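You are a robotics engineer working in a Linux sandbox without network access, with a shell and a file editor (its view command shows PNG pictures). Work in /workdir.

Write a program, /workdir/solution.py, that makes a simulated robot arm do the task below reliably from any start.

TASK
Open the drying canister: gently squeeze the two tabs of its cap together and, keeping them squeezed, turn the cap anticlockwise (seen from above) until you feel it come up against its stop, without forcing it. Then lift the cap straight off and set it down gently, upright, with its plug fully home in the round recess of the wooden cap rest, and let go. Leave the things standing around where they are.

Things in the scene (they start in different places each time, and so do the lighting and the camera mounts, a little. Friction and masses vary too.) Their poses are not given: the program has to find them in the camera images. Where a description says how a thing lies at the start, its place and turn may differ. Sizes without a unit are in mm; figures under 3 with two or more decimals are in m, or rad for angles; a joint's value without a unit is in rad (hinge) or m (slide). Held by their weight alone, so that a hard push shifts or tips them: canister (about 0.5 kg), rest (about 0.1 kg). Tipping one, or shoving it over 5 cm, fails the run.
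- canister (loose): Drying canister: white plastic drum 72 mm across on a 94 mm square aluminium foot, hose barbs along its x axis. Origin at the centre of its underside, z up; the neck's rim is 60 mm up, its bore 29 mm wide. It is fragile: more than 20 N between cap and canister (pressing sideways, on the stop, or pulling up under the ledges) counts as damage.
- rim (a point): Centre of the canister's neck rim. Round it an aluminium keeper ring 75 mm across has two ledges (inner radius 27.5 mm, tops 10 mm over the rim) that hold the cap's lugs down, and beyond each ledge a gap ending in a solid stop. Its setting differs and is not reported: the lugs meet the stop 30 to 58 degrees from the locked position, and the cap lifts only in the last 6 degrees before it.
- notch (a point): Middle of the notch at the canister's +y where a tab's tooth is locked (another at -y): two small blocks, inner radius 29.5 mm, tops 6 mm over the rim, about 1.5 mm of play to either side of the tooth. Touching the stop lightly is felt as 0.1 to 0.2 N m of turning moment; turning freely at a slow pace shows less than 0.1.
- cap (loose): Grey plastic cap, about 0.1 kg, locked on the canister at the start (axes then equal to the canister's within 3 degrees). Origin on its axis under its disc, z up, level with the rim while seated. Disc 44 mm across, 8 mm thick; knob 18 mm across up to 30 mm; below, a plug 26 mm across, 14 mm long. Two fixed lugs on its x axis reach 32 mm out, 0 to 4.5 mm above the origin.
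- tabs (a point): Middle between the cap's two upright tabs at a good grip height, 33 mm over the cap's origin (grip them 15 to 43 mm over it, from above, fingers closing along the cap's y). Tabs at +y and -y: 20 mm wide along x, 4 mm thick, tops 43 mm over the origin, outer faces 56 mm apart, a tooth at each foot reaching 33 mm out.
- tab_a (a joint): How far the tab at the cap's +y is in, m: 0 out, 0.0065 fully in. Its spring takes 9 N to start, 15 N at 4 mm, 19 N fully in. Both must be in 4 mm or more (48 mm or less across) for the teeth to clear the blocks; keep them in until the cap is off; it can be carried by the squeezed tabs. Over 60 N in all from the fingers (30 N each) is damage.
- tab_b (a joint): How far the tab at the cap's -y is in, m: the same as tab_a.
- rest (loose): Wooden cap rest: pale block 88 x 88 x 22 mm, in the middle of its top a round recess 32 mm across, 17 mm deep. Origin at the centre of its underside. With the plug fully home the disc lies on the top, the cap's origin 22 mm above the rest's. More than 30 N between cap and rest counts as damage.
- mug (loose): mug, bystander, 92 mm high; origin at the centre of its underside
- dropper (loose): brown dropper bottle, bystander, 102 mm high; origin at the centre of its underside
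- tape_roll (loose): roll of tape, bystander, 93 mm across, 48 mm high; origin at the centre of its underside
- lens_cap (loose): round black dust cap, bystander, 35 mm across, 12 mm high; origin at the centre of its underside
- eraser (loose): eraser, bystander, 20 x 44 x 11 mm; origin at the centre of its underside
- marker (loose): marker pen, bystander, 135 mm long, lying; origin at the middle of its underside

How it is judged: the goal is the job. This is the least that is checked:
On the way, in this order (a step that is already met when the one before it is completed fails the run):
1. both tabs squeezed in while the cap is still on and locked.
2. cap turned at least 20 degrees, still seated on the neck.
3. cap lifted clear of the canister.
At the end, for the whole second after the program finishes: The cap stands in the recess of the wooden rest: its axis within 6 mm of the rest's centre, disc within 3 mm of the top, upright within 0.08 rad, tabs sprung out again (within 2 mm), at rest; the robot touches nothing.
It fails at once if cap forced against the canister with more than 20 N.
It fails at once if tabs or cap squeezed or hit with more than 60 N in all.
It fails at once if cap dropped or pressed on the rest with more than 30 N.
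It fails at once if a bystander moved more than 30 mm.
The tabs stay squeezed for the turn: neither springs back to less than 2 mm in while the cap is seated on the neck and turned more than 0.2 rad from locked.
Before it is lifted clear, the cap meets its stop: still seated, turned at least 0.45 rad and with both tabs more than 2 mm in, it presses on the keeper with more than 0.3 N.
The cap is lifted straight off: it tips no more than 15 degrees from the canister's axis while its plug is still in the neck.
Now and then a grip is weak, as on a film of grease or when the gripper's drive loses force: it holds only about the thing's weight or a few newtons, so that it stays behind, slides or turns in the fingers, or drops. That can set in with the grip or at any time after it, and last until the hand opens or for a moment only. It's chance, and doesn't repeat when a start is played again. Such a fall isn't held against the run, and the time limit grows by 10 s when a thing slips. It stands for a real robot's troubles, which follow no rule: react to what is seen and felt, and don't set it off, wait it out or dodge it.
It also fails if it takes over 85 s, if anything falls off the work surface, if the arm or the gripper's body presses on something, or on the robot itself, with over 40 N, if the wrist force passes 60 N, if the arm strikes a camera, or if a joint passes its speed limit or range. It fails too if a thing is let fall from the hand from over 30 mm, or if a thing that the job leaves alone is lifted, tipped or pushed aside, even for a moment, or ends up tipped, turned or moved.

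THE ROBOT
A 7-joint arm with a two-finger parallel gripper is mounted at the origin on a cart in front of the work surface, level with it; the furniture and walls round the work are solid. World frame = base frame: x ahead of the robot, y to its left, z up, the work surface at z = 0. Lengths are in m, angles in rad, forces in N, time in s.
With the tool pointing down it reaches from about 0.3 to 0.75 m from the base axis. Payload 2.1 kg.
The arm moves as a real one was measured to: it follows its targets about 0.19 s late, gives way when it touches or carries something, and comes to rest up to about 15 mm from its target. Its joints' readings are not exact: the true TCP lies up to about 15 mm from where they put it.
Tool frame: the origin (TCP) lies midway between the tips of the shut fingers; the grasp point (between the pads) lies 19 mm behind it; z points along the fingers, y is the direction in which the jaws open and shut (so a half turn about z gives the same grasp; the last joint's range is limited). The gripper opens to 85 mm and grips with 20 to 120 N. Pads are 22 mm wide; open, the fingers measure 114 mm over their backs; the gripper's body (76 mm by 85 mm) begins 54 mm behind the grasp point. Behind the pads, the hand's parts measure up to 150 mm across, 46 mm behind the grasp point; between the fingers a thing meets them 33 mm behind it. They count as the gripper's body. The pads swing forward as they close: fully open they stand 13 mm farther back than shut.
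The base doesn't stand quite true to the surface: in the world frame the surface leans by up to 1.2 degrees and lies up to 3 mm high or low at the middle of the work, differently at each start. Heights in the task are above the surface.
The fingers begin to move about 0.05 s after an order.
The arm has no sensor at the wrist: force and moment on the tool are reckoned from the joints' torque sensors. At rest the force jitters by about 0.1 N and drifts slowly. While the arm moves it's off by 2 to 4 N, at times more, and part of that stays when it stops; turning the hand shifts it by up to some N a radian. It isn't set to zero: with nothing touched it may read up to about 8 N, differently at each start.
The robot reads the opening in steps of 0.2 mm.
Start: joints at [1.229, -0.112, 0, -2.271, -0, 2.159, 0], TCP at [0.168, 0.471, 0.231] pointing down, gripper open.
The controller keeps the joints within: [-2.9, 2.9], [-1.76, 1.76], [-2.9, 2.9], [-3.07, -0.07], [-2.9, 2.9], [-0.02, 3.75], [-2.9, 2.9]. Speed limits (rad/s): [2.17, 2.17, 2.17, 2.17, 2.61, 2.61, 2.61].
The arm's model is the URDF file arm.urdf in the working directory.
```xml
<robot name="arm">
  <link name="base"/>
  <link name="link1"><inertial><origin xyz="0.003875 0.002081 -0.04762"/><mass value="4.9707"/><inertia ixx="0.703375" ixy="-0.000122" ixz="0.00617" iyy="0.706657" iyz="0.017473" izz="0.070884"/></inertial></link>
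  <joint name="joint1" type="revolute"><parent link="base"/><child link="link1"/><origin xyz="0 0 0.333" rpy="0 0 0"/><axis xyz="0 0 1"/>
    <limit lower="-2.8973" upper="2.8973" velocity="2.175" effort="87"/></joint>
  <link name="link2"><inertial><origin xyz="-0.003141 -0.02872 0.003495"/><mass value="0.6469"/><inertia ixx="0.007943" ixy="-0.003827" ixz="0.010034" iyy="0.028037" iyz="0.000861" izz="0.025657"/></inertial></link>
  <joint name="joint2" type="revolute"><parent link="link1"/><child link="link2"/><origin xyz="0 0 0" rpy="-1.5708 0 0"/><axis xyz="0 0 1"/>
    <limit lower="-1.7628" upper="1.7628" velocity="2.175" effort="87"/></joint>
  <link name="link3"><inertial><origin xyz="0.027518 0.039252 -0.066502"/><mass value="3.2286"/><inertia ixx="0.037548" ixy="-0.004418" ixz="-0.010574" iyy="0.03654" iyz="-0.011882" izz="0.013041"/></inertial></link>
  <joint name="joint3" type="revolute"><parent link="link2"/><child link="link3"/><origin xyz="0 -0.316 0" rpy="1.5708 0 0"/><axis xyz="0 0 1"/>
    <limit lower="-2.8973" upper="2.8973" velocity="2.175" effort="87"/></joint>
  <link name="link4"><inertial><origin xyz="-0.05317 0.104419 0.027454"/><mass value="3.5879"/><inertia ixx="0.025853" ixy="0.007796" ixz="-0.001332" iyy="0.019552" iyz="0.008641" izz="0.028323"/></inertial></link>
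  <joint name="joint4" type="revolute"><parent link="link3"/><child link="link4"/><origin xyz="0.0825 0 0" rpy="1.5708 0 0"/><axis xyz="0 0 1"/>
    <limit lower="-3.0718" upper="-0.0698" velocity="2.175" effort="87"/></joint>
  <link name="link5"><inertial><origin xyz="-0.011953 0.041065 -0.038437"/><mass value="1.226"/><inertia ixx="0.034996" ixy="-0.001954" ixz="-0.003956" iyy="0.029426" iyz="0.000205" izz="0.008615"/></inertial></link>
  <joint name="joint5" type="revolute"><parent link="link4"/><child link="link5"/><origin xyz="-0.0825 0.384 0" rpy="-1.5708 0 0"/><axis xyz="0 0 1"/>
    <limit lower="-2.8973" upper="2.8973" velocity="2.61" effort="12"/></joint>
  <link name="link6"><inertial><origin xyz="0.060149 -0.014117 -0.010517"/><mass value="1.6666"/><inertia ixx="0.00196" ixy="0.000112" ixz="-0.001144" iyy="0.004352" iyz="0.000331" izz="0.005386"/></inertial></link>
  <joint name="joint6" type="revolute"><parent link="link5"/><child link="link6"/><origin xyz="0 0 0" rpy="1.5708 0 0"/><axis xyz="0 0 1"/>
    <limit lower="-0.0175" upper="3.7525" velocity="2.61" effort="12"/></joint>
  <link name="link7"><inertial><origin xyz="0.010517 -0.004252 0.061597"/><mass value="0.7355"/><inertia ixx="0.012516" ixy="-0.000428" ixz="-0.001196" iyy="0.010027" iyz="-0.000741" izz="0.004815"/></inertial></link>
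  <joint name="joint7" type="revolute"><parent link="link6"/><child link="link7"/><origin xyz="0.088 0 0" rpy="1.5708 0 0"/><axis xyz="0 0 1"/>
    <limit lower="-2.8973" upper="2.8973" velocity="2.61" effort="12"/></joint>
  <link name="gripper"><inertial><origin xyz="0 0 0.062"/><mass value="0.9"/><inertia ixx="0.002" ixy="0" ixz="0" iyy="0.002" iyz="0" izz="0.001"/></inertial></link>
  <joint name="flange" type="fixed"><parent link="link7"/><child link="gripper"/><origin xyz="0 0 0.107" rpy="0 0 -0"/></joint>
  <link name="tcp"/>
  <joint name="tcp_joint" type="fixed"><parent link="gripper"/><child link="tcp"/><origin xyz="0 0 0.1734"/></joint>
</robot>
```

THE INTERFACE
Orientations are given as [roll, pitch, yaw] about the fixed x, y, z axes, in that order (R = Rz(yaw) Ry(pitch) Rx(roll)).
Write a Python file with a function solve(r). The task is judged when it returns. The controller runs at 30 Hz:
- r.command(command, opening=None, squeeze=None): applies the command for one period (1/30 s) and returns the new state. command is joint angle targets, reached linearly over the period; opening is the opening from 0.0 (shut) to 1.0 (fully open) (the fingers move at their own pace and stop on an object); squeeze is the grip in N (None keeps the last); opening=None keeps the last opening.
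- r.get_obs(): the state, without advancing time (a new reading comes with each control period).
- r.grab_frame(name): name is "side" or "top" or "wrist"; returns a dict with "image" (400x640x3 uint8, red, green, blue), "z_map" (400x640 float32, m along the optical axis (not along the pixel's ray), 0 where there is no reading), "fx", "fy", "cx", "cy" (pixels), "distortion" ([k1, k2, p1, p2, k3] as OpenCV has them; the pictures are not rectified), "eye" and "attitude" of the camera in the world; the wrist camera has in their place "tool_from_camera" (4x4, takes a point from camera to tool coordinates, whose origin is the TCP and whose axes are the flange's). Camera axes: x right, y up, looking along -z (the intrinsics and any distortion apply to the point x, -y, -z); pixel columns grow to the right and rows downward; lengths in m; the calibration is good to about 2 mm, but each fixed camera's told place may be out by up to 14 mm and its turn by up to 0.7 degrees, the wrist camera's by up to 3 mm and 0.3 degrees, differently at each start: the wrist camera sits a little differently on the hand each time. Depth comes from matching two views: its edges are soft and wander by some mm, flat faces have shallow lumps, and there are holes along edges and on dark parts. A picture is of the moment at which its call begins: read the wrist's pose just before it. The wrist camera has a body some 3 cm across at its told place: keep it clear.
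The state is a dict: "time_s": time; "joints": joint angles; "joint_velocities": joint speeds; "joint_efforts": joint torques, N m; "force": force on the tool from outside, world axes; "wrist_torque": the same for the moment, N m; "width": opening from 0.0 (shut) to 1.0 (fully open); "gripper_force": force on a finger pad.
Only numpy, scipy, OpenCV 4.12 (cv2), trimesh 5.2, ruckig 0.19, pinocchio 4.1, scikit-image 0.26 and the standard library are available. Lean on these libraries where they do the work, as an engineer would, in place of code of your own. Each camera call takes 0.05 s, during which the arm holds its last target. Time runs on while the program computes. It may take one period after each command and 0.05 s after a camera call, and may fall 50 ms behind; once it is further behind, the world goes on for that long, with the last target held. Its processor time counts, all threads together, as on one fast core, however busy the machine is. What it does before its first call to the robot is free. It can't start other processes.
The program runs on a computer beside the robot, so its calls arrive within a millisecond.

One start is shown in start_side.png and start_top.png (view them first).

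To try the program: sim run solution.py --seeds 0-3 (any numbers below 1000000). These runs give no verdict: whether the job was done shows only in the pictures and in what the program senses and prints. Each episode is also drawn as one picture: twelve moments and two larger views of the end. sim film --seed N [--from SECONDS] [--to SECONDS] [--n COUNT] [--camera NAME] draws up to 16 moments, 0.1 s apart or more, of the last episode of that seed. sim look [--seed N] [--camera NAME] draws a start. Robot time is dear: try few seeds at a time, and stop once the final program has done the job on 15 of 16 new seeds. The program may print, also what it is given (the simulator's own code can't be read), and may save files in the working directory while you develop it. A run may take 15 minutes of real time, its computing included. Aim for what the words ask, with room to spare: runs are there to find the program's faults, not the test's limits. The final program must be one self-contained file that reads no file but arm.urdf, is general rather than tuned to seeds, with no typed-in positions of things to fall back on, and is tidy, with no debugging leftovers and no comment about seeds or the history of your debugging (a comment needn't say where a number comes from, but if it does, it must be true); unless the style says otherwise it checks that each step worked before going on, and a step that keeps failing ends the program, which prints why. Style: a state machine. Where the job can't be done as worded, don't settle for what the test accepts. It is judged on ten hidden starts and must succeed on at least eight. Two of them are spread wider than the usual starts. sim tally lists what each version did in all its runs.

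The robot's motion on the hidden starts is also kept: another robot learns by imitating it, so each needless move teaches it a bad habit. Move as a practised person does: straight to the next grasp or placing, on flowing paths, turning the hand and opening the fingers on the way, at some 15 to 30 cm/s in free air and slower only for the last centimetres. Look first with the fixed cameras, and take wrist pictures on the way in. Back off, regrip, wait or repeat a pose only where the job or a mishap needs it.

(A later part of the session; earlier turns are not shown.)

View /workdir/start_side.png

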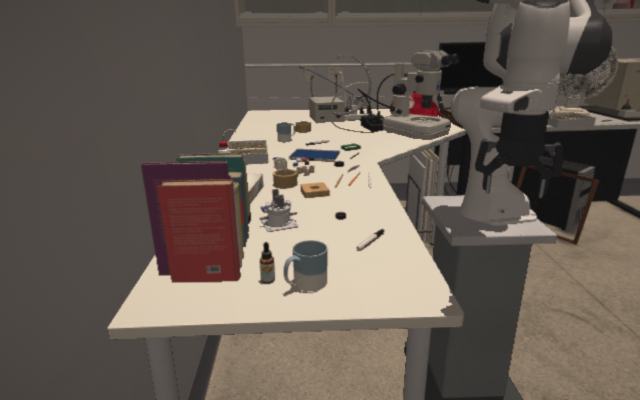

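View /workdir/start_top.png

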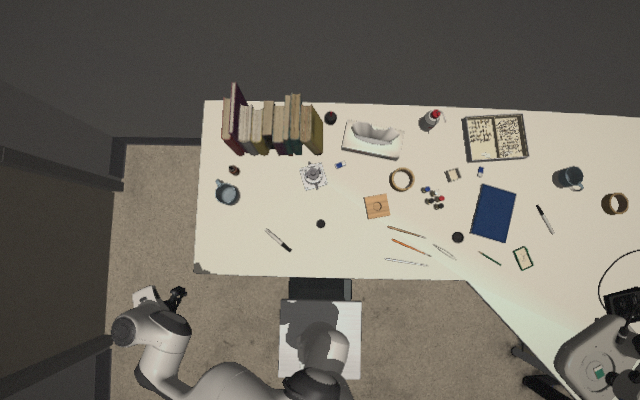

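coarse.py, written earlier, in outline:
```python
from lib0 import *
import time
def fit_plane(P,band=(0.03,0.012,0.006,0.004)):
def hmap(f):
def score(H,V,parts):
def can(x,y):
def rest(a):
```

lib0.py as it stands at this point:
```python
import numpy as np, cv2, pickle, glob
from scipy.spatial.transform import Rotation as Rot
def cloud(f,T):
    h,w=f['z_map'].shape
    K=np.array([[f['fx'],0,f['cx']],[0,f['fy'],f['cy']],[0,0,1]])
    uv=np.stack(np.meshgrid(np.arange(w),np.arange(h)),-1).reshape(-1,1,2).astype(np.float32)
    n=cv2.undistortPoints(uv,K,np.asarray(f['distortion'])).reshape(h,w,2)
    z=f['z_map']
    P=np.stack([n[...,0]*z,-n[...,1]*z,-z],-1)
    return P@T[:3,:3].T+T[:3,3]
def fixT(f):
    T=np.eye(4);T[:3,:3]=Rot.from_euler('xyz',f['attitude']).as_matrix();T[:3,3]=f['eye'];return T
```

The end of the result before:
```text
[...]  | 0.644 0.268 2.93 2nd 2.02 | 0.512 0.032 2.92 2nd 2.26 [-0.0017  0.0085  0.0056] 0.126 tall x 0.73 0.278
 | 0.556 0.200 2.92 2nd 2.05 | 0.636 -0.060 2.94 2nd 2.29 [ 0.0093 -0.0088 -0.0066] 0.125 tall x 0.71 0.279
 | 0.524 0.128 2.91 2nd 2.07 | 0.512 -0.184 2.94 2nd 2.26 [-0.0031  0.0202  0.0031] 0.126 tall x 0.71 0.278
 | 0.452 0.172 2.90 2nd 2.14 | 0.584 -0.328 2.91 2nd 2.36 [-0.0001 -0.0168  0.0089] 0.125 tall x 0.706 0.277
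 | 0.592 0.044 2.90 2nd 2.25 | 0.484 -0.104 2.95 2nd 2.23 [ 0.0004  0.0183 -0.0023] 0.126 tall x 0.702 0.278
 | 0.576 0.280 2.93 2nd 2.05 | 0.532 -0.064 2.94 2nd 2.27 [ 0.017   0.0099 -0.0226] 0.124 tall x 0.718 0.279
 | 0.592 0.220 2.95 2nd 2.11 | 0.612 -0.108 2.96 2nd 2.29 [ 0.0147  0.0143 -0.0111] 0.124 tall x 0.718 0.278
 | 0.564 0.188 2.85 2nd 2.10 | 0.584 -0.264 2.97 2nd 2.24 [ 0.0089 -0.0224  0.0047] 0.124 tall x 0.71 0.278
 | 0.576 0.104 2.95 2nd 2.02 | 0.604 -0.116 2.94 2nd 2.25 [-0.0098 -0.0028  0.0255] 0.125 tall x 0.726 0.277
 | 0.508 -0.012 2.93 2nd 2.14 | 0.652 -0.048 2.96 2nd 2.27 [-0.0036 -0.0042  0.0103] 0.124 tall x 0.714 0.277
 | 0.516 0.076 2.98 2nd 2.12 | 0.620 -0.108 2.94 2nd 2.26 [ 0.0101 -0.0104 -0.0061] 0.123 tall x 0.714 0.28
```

```bash
cd /workdir; cat > kin.py <<'E'
import numpy as np, pinocchio as pin
from scipy.spatial.transform import Rotation as Rot
M=pin.buildModelFromUrdf('arm.urdf');D=M.createData();F=M.getFrameId('tcp')
def fk(q):
    pin.framesForwardKinematics(M,D,np.asarray(q));return D.oMf[F].homogeneous.copy()
def jac(q): return pin.computeFrameJacobian(M,D,np.asarray(q),F,pin.LOCAL_WORLD_ALIGNED)
def down(yaw): return Rot.from_euler('xyz',[np.pi,0,yaw]).as_matrix()
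def ik(p,R,q):
    q=q.copy()
    for _ in range(8):
        T=fk(q);e=np.r_[p-T[:3,3],pin.log3(R@T[:3,:3].T)]
        J=jac(q);idx=[0,1,3,4,5,6]
        q[idx]+=np.linalg.solve(J[:,idx],e)
        if np.abs(e).max()<1e-6:break
    return q
def yawof(T): return np.arctan2(T[1,0],T[0,0])
E
cat > probe1.py <<'E'
import sys; sys.path.insert(0,'/workdir')
from coarse import *
from kin import *
def solve(r):
    o=r.get_obs();f=r.grab_frame('top')
    H,V,c=hmap(f);pts=[]
    for S in (score(H,V,can),np.max([score(H,V,rest(a)) for a in np.radians(np.arange(0,90,15))],0)):
        i,j=np.unravel_index(S.argmax(),S.shape);pts.append(np.array([X0+(i+.5)*CELL,Y0+(j+.5)*CELL,0]))
    st=dict(q=o['joints'].copy());T=fk(st['q']);st['p']=T[:3,3];st['yaw']=yawof(T)
    log=[];fr=[]
    def cmd(**k):
        o=r.command(st['q'],**k);log.append(dict(o,cmd=st['q'].copy()))
    def go(p,yaw,dur,**k):
        p0,y0=st['p'],st['yaw'];n=int(dur*30)
        for i in range(1,n+1):
            s=i/n;s=s**3*(10-15*s+6*s*s)
            st['q']=ik(p0+(p-p0)*s,down(y0+(yaw-y0)*s),st['q']);cmd(**k)
        st['p'],st['yaw']=p,yaw
    def wait(t,**k):
        for i in range(int(t*30)):cmd(**k)
    def snap():
        o=r.get_obs();fr.append((o,r.grab_frame('wrist')))
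    C,Rr=pts
    go(C+[0,0,.22],0,2.5);snap();wait(.7);snap()
    go(C+[0,0,.16],0,.7);wait(.7);snap()
    go(C+[0,0,.125],0,.7);wait(.7);snap()
    go(C+[0,0,.125],.8,3);wait(.7);snap()
    for k in range(3):
        go(st['p']+[0.002,0,0],.8,.2);wait(.5)
    for k in range(3):
        go(st['p']+[0,0.002,0],.8,.2);wait(.5)
    go(Rr+[0,0,.13],.8,1.5,opening=.5);wait(.7);snap()
    go(Rr+[0,0,.07],.8,.8);wait(.7);snap()
    pickle.dump(dict(log=log,fr=fr,top=f,pts=pts),open(f'data/p1_{time.time():.0f}.pkl','wb'))
E
time sim run probe1.py --seeds 0-1; python - <<'E'
from lib0 import *
from kin import *
for n,p in enumerate(sorted(glob.glob('data/p1_*'))):
    d=pickle.load(open(p,'rb'));rows=[]
    for o,f in [d['fr'][i] for i in (1,2,3,4,5,6)]:
        P=cloud(f,fk(o['joints'])@f['tool_from_camera'])
        H=cv2.applyColorMap(np.clip((P[...,2]+.02)/.14*255,0,255).astype(np.uint8),cv2.COLORMAP_TURBO);H[f['z_map']==0]=0
        rows.append(np.vstack([f['image'][...,::-1],H]))
    cv2.imwrite(f'm{n}.png',np.vstack([np.hstack(rows[:3]),np.hstack(rows[3:])]))
E
```

View /workdir/m0.png

```text
seed 0: ran (19.39 s, 0.09 s of it while the program computed)
  peaks (forces smoothed over 0.04 s; joint_speed as a share of its limit): {'wrist_N': 1.43, 'joint_speed': 0.33}
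seed 1: ran (19.39 s, 0.09 s of it while the program computed)
  peaks (forces smoothed over 0.04 s; joint_speed as a share of its limit): {'wrist_N': 1.22, 'joint_speed': 0.37}
seed 0 drawn, picture: /workdir/pics/film_26_0.png
seed 1 drawn, picture: /workdir/pics/film_26_1.png
2 run

real	0m31.034s
user	0m0.011s
sys	0m0.018s
```

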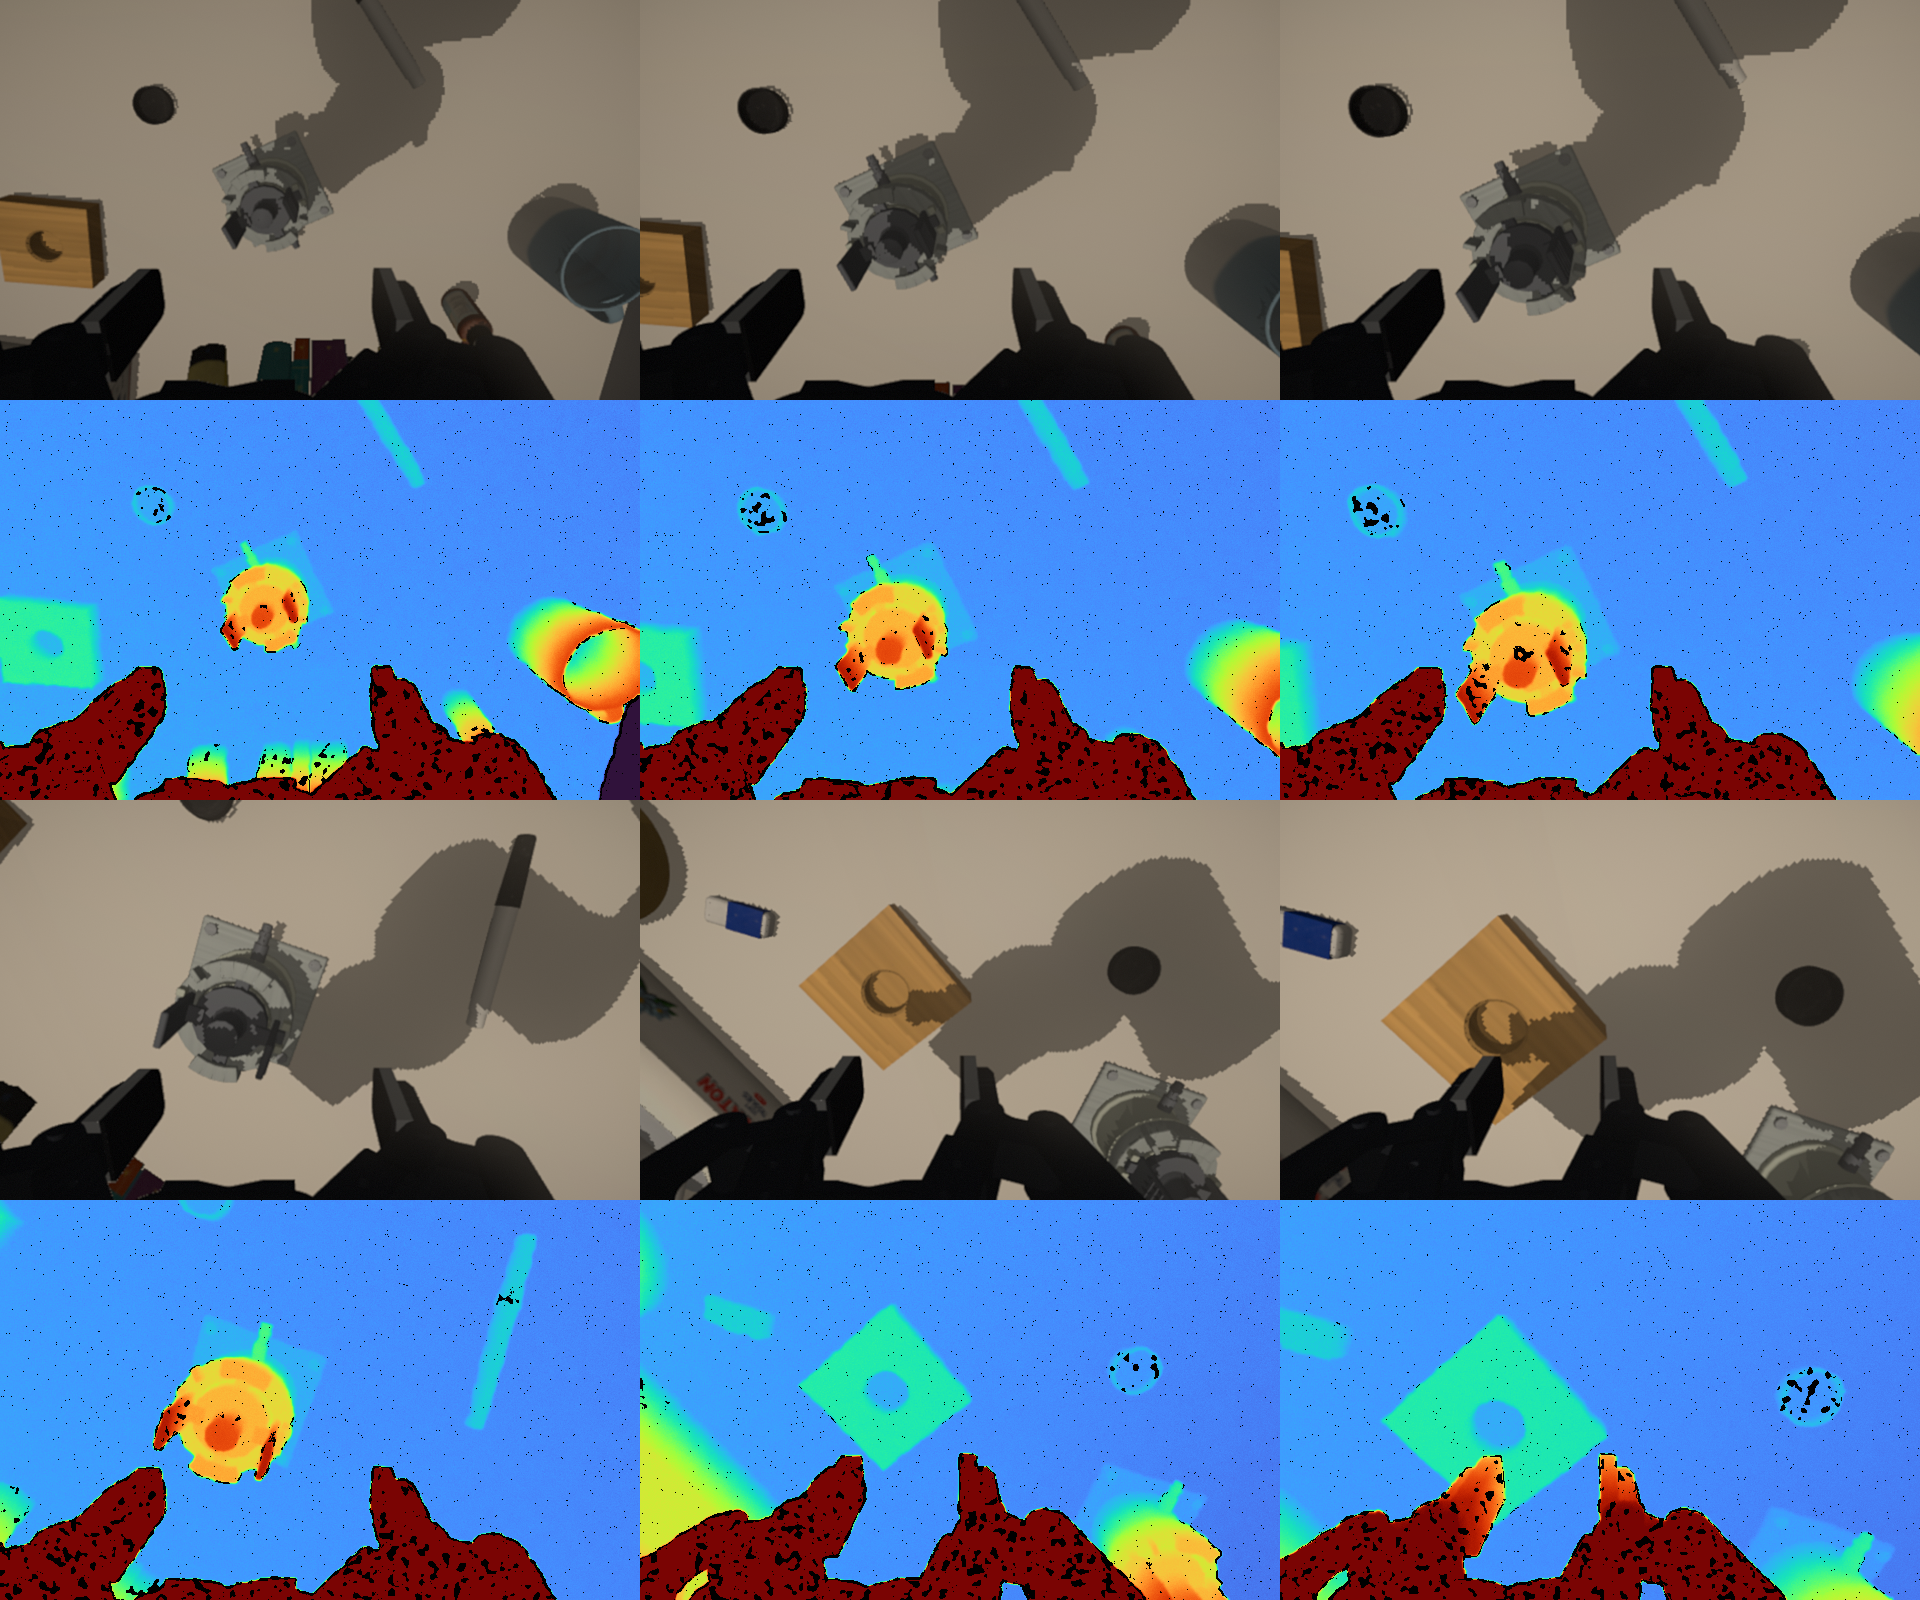

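```bash
cd /workdir; cat > plot.py <<'E'
import numpy as np, cv2
COL=[(0,0,220),(0,150,0),(220,0,0),(0,140,200),(180,0,180),(150,150,0),(0,0,0)]
def plot(t,panels,fn,W=1500,Hh=190,marks=()):
    out=[]
    for name,Y in panels:
        Y=np.asarray(Y,float).reshape(len(t),-1);im=np.full((Hh,W,3),255,np.uint8)
        lo,hi=np.nanmin(Y),np.nanmax(Y);hi+=1e-9
        X=lambda v:(60+(np.asarray(v)-t[0])/(t[-1]-t[0])*(W-70))
        Z=lambda v:(Hh-15-(np.asarray(v)-lo)/(hi-lo)*(Hh-25))
        for s in np.arange(np.ceil(t[0]),t[-1]):
            cv2.line(im,(int(X(s)),0),(int(X(s)),Hh),(225,)*3);cv2.putText(im,f'{s:.0f}',(int(X(s)),Hh-2),0,.4,(0,0,0))
        st=10**np.floor(np.log10((hi-lo)/2.5));st*=[k for k in (1,2,5,10) if (hi-lo)/(st*k)<9][0]
        for v in np.arange(np.ceil(lo/st)*st,hi,st):
            cv2.line(im,(60,int(Z(v))),(W,int(Z(v))),(225,)*3);cv2.putText(im,f'{round(v,6):.4g}',(2,int(Z(v))+4),0,.4,(0,0,0))
        for tm,lb in marks:
            if t[0]<=tm<=t[-1]:
                cv2.line(im,(int(X(tm)),0),(int(X(tm)),Hh),(150,)*3)
                if not out: cv2.putText(im,lb,(int(X(tm)),30),0,.4,(0,0,0))
        for k in range(Y.shape[1]):
            cv2.polylines(im,[np.c_[X(t),Z(Y[:,k])].astype(np.int32)],False,COL[k],1,cv2.LINE_AA)
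        cv2.putText(im,name,(70,14),0,.5,(0,0,0));im[-1]=0;out.append(im)
    cv2.imwrite(fn,np.vstack(out))
E
python - <<'E'
from lib0 import *
from kin import *
from plot import plot
for n,p in enumerate(sorted(glob.glob('data/p1_*'))):
    d=pickle.load(open(p,'rb'));L=d['log'];g=lambda k:np.array([l[k] for l in L])
    t=g('time_s');Tc=np.array([fk(q) for q in g('cmd')]);Tm=np.array([fk(q) for q in g('joints')])
    e=(Tm-Tc)[:,:3,3]*1e3
    re=np.array([pin.log3(a[:3,:3]@b[:3,:3].T) for a,b in zip(Tm,Tc)])*57.3
    plot(t,[('pos err mm',np.clip(e,-15,15)),('rot err deg',np.clip(re,-3,3)),('q err mrad',np.clip((g('joints')-g('cmd'))*1e3,-25,25)),('F',g('force')),('M',g('wrist_torque')),('tau7',g('joint_efforts')[:,6]),('width',g('width'))],f'm{n}.png')
E
```

View /workdir/m0.png

View /workdir/m1.png

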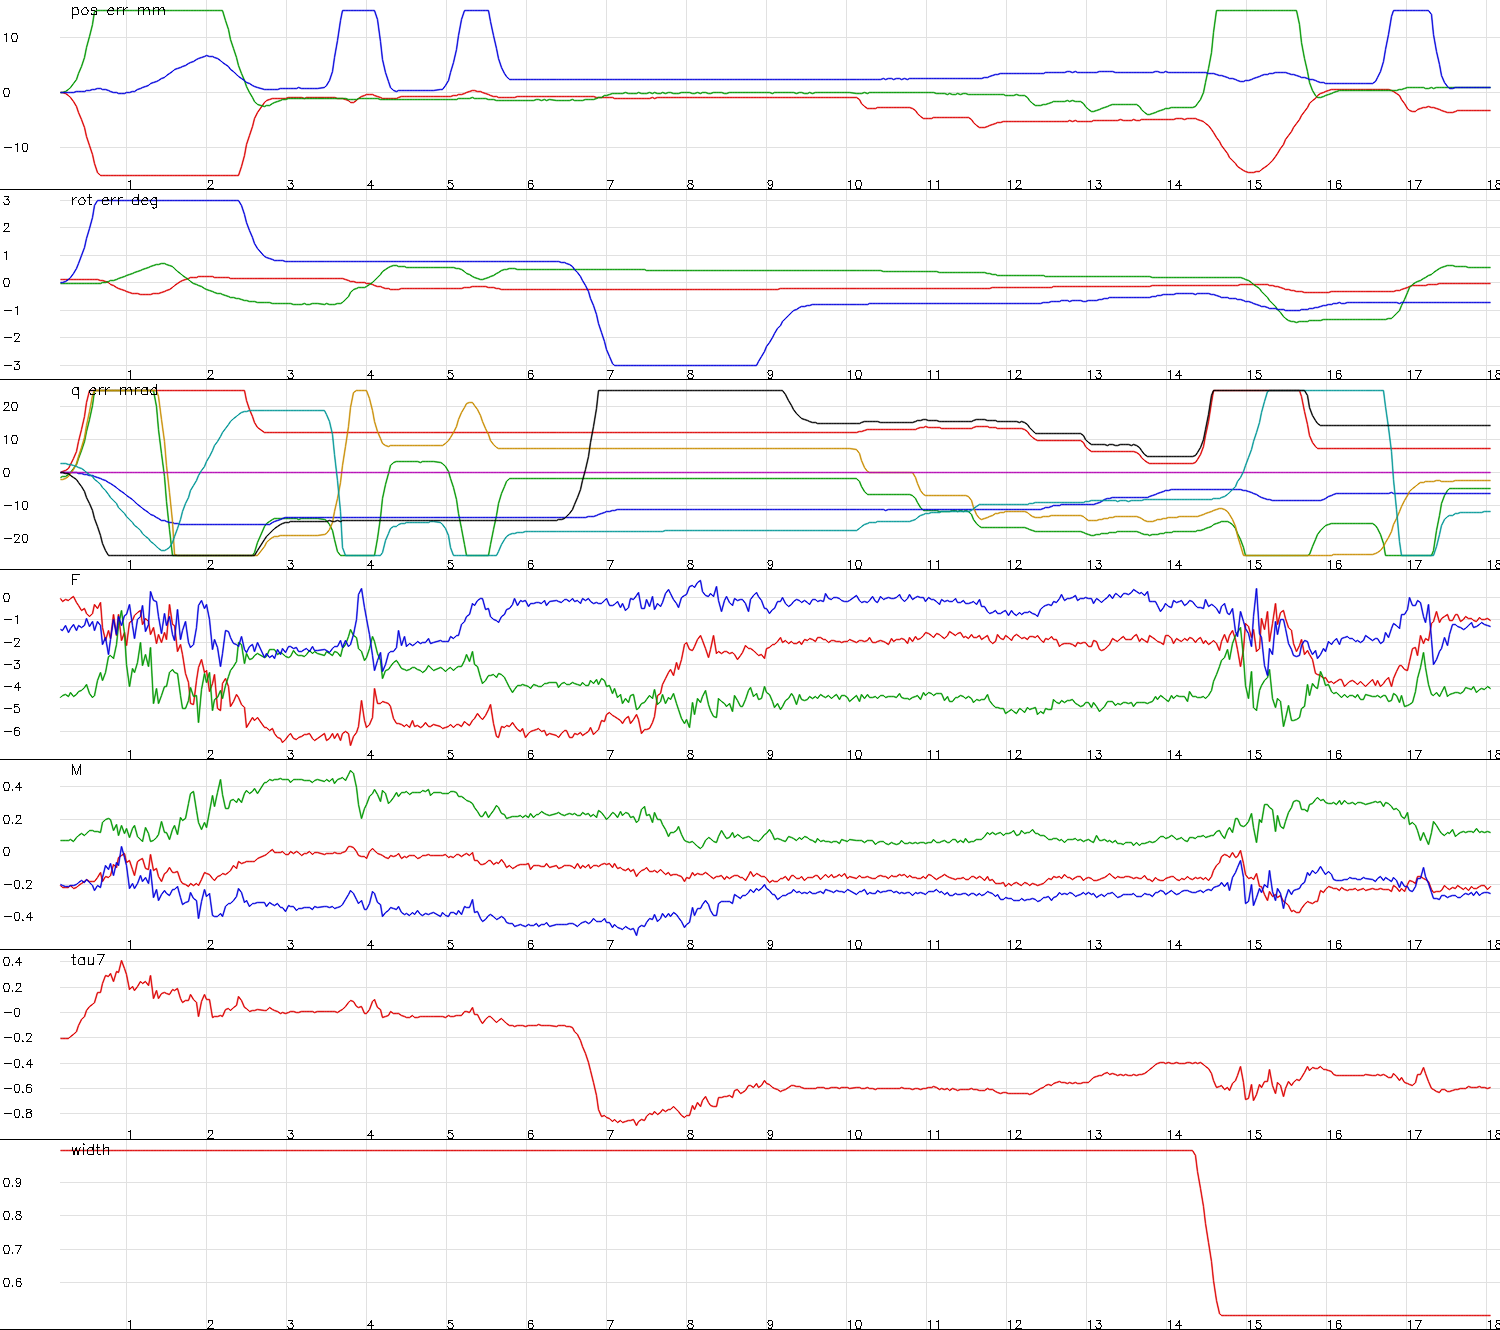

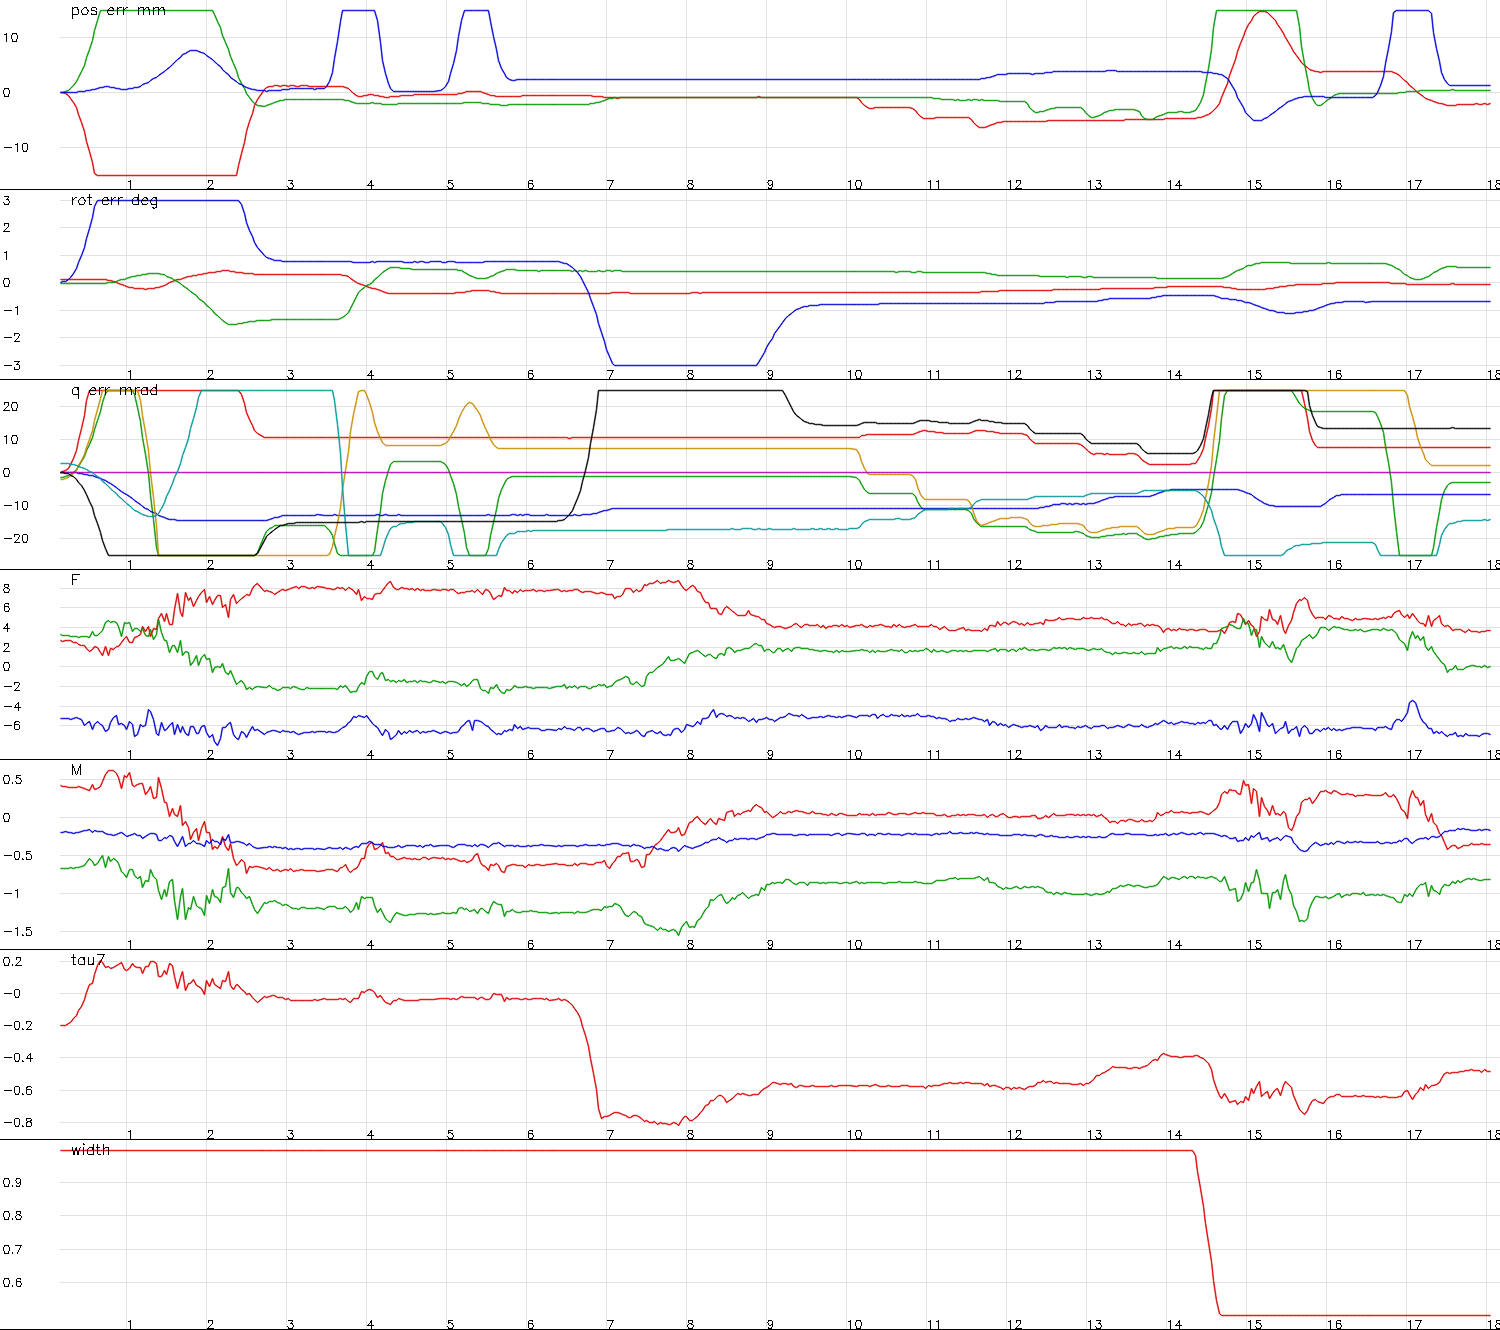

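```bash
cd /workdir; cat > ident.py <<'E'
from lib0 import *
from kin import *
from plot import plot
from scipy.ndimage import gaussian_filter1d as gf
import sys
FL=M.getFrameId('gripper')
def run(files,frame):
  A=[];b=[]
  for p in files:
    d=pickle.load(open(p,'rb'));L=d['log'];g=lambda k:np.array([l[k] for l in L])
    t=g('time_s');q=g('joints');v=g('joint_velocities');c=g('cmd');tau=g('joint_efforts')
    rows=[];y=[]
    for i in range(len(t)):
        J=pin.computeFrameJacobian(M,D,q[i],frame,pin.LOCAL_WORLD_ALIGNED)
        Jp,Jr=J[:3].T@J[:3],J[3:].T@J[3:]
        e=c[i]-q[i];vc=(c[i]-c[max(i-1,0)])*30
        rows.append(np.c_[np.diag(e),Jp@e,Jr@e,-np.diag(v[i]),-Jp@v[i],-Jr@v[i],-np.diag(vc),-Jp@vc,-Jr@vc])
        y.append(tau[i]-pin.computeGeneralizedGravity(M,D,q[i]))
    rows=np.array(rows);y=np.array(y)
    rows-=gf(rows,15,axis=0);y-=gf(y,15,axis=0)
    w=np.array([1,1,1,1,3,3,6])
    A.append((rows*w[None,:,None]).reshape(-1,rows.shape[2]));b.append((y*w).ravel())
  A=np.vstack(A);b=np.concatenate(b)
  for n in (18,27):
    x=np.linalg.lstsq(A[:,:n],b,rcond=None)[0];print(x.round(2).reshape(-1,9),np.std(A[:,:n]@x-b),b.std())
np.set_printoptions(suppress=True,linewidth=200)
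for fr in (FL,F):run(sorted(glob.glob('data/p1_*')),fr)
d=pickle.load(open(sorted(glob.glob('data/p1_*'))[0],'rb'));print(np.array([l['joints'] for l in d['log'][172:182]])*1e3)
E
python ident.py
python - <<'E'
from lib0 import *
from kin import *
np.set_printoptions(suppress=True,linewidth=200,precision=4)
rows=[]
for n,p in enumerate(sorted(glob.glob('data/p1_*'))):
    d=pickle.load(open(p,'rb'));r=[]
    for i in (1,2,3,4):
        o,f=d['fr'][i]
        P=cloud(f,fk(o['joints'])@f['tool_from_camera'])[f['z_map']>0]
        from coarse import fit_plane
        c=fit_plane(P[::20]);print(c)
        P[:,2]-=P[:,:2]@c[:2]+c[2];P[:,:2]-=d['pts'][0][:2]
        P=P[(abs(P[:,:2])<.056).all(1)&(P[:,2]<.112)];P=P[np.argsort(P[:,2])]
        im=np.zeros((450,450,3),np.uint8);col=cv2.applyColorMap(np.clip((P[:,2]-.05)/.06*255,0,255).astype(np.uint8)[:,None],cv2.COLORMAP_TURBO)[:,0]
        for a,cc in zip(P,col):cv2.circle(im,(int(225-a[1]*4000),int(225-a[0]*4000)),1,cc.tolist(),-1)
        r.append(im)
    rows.append(np.hstack(r))
cv2.imwrite('m.png',np.vstack(rows))
o,f=d['fr'][4];cv2.imwrite('m2.png',cv2.resize(cv2.convertScaleAbs(f['image'][90:310,120:380,::-1],alpha=1.7),None,fx=4,fy=4,interpolation=cv2.INTER_CUBIC))
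E
```

View /workdir/m.png

View /workdir/m2.png

```text
[[ 27.79  24.4  170.5   14.32 -53.08  15.64   4.53 228.08  11.46]
 [  8.26   4.74  25.56   2.82  -1.38   1.66   0.73  21.63   2.1 ]] 0.26518080598701127 0.5001553516102297
[[  21.8    22.16   66.22   27.16  -71.99   24.58   12.58  441.11   11.07]
 [   6.57    6.51    0.46    5.57   -1.55    2.36    1.24   37.93    1.93]
 [  -1.58    0.46    0.      2.26 3946.11    1.51    1.16   30.71    0.21]] 0.24020972052176628 0.5001553516102297
[[ 51.76  39.33 126.24  14.16  67.07  12.71   4.14 151.19  11.89]
 [ 10.44   5.83   0.24   2.35   0.33   1.55   0.69  16.25   2.11]] 0.28796662594990763 0.5001553516102297
[[   92.41    38.78    92.81    32.18     7.84    16.83    10.4    243.52    13.08]
 [   13.08     6.79   -11.38     5.48    -0.97     1.82     1.09    21.62     2.1 ]
 [    4.16    -0.18     0.       3.33 16834.39     0.75     0.91    15.04     0.36]] 0.273183622328543 0.5001553516102297
[[  246.55445427   184.68861927   -13.55254027 -2192.03219507     0.02823156  2367.75336682   219.98081368]
 [  246.54945645   184.67844312   -13.55937974 -2192.01918191    -0.0177889   2367.80673982   219.91800204]
 [  246.55505064   184.69889175   -13.52958159 -2192.05632966     0.00263299  2367.79322399   219.92501845]
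 [  246.5643032    184.6859956    -13.52290436 -2192.0416323      0.01239631  2367.79904166   219.97769875]
 [  246.5445903    184.72174394   -13.55615553 -2192.00652895    -0.01006238  2367.78957539   219.96891408]
 [  246.59298738   184.71379846   -13.5555173  -2192.03264344     0.02303971  2367.79517066   220.00383849]
 [  246.4957397    184.67914813   -13.57877826 -2192.03693323    -0.00420037  2367.76035978   219.92975717]
 [  246.5580432    184.7009015    -13.52238966 -2192.04159673     0.03110684  2367.79506799   219.9546451 ]
 [  246.55630884   184.70283121   -13.56526468 -2192.02735931    -0.020984    2367.76906295   219.97008938]
 [  246.57858582   184.69701359   -13.59712997 -2192.05154108     0.01218683  2367.82776911   219.99996813]]
[ 0.0111 -0.007   0.0019]
[ 0.0112 -0.0069  0.0015]
[ 0.0111 -0.0067  0.0014]
[ 0.012  -0.005   0.0007]
[ 0.0283  0.0033 -0.0036]
[ 0.0282  0.0035 -0.004 ]
[ 0.028   0.0036 -0.0041]
[ 0.0312  0.0058 -0.0063]
```

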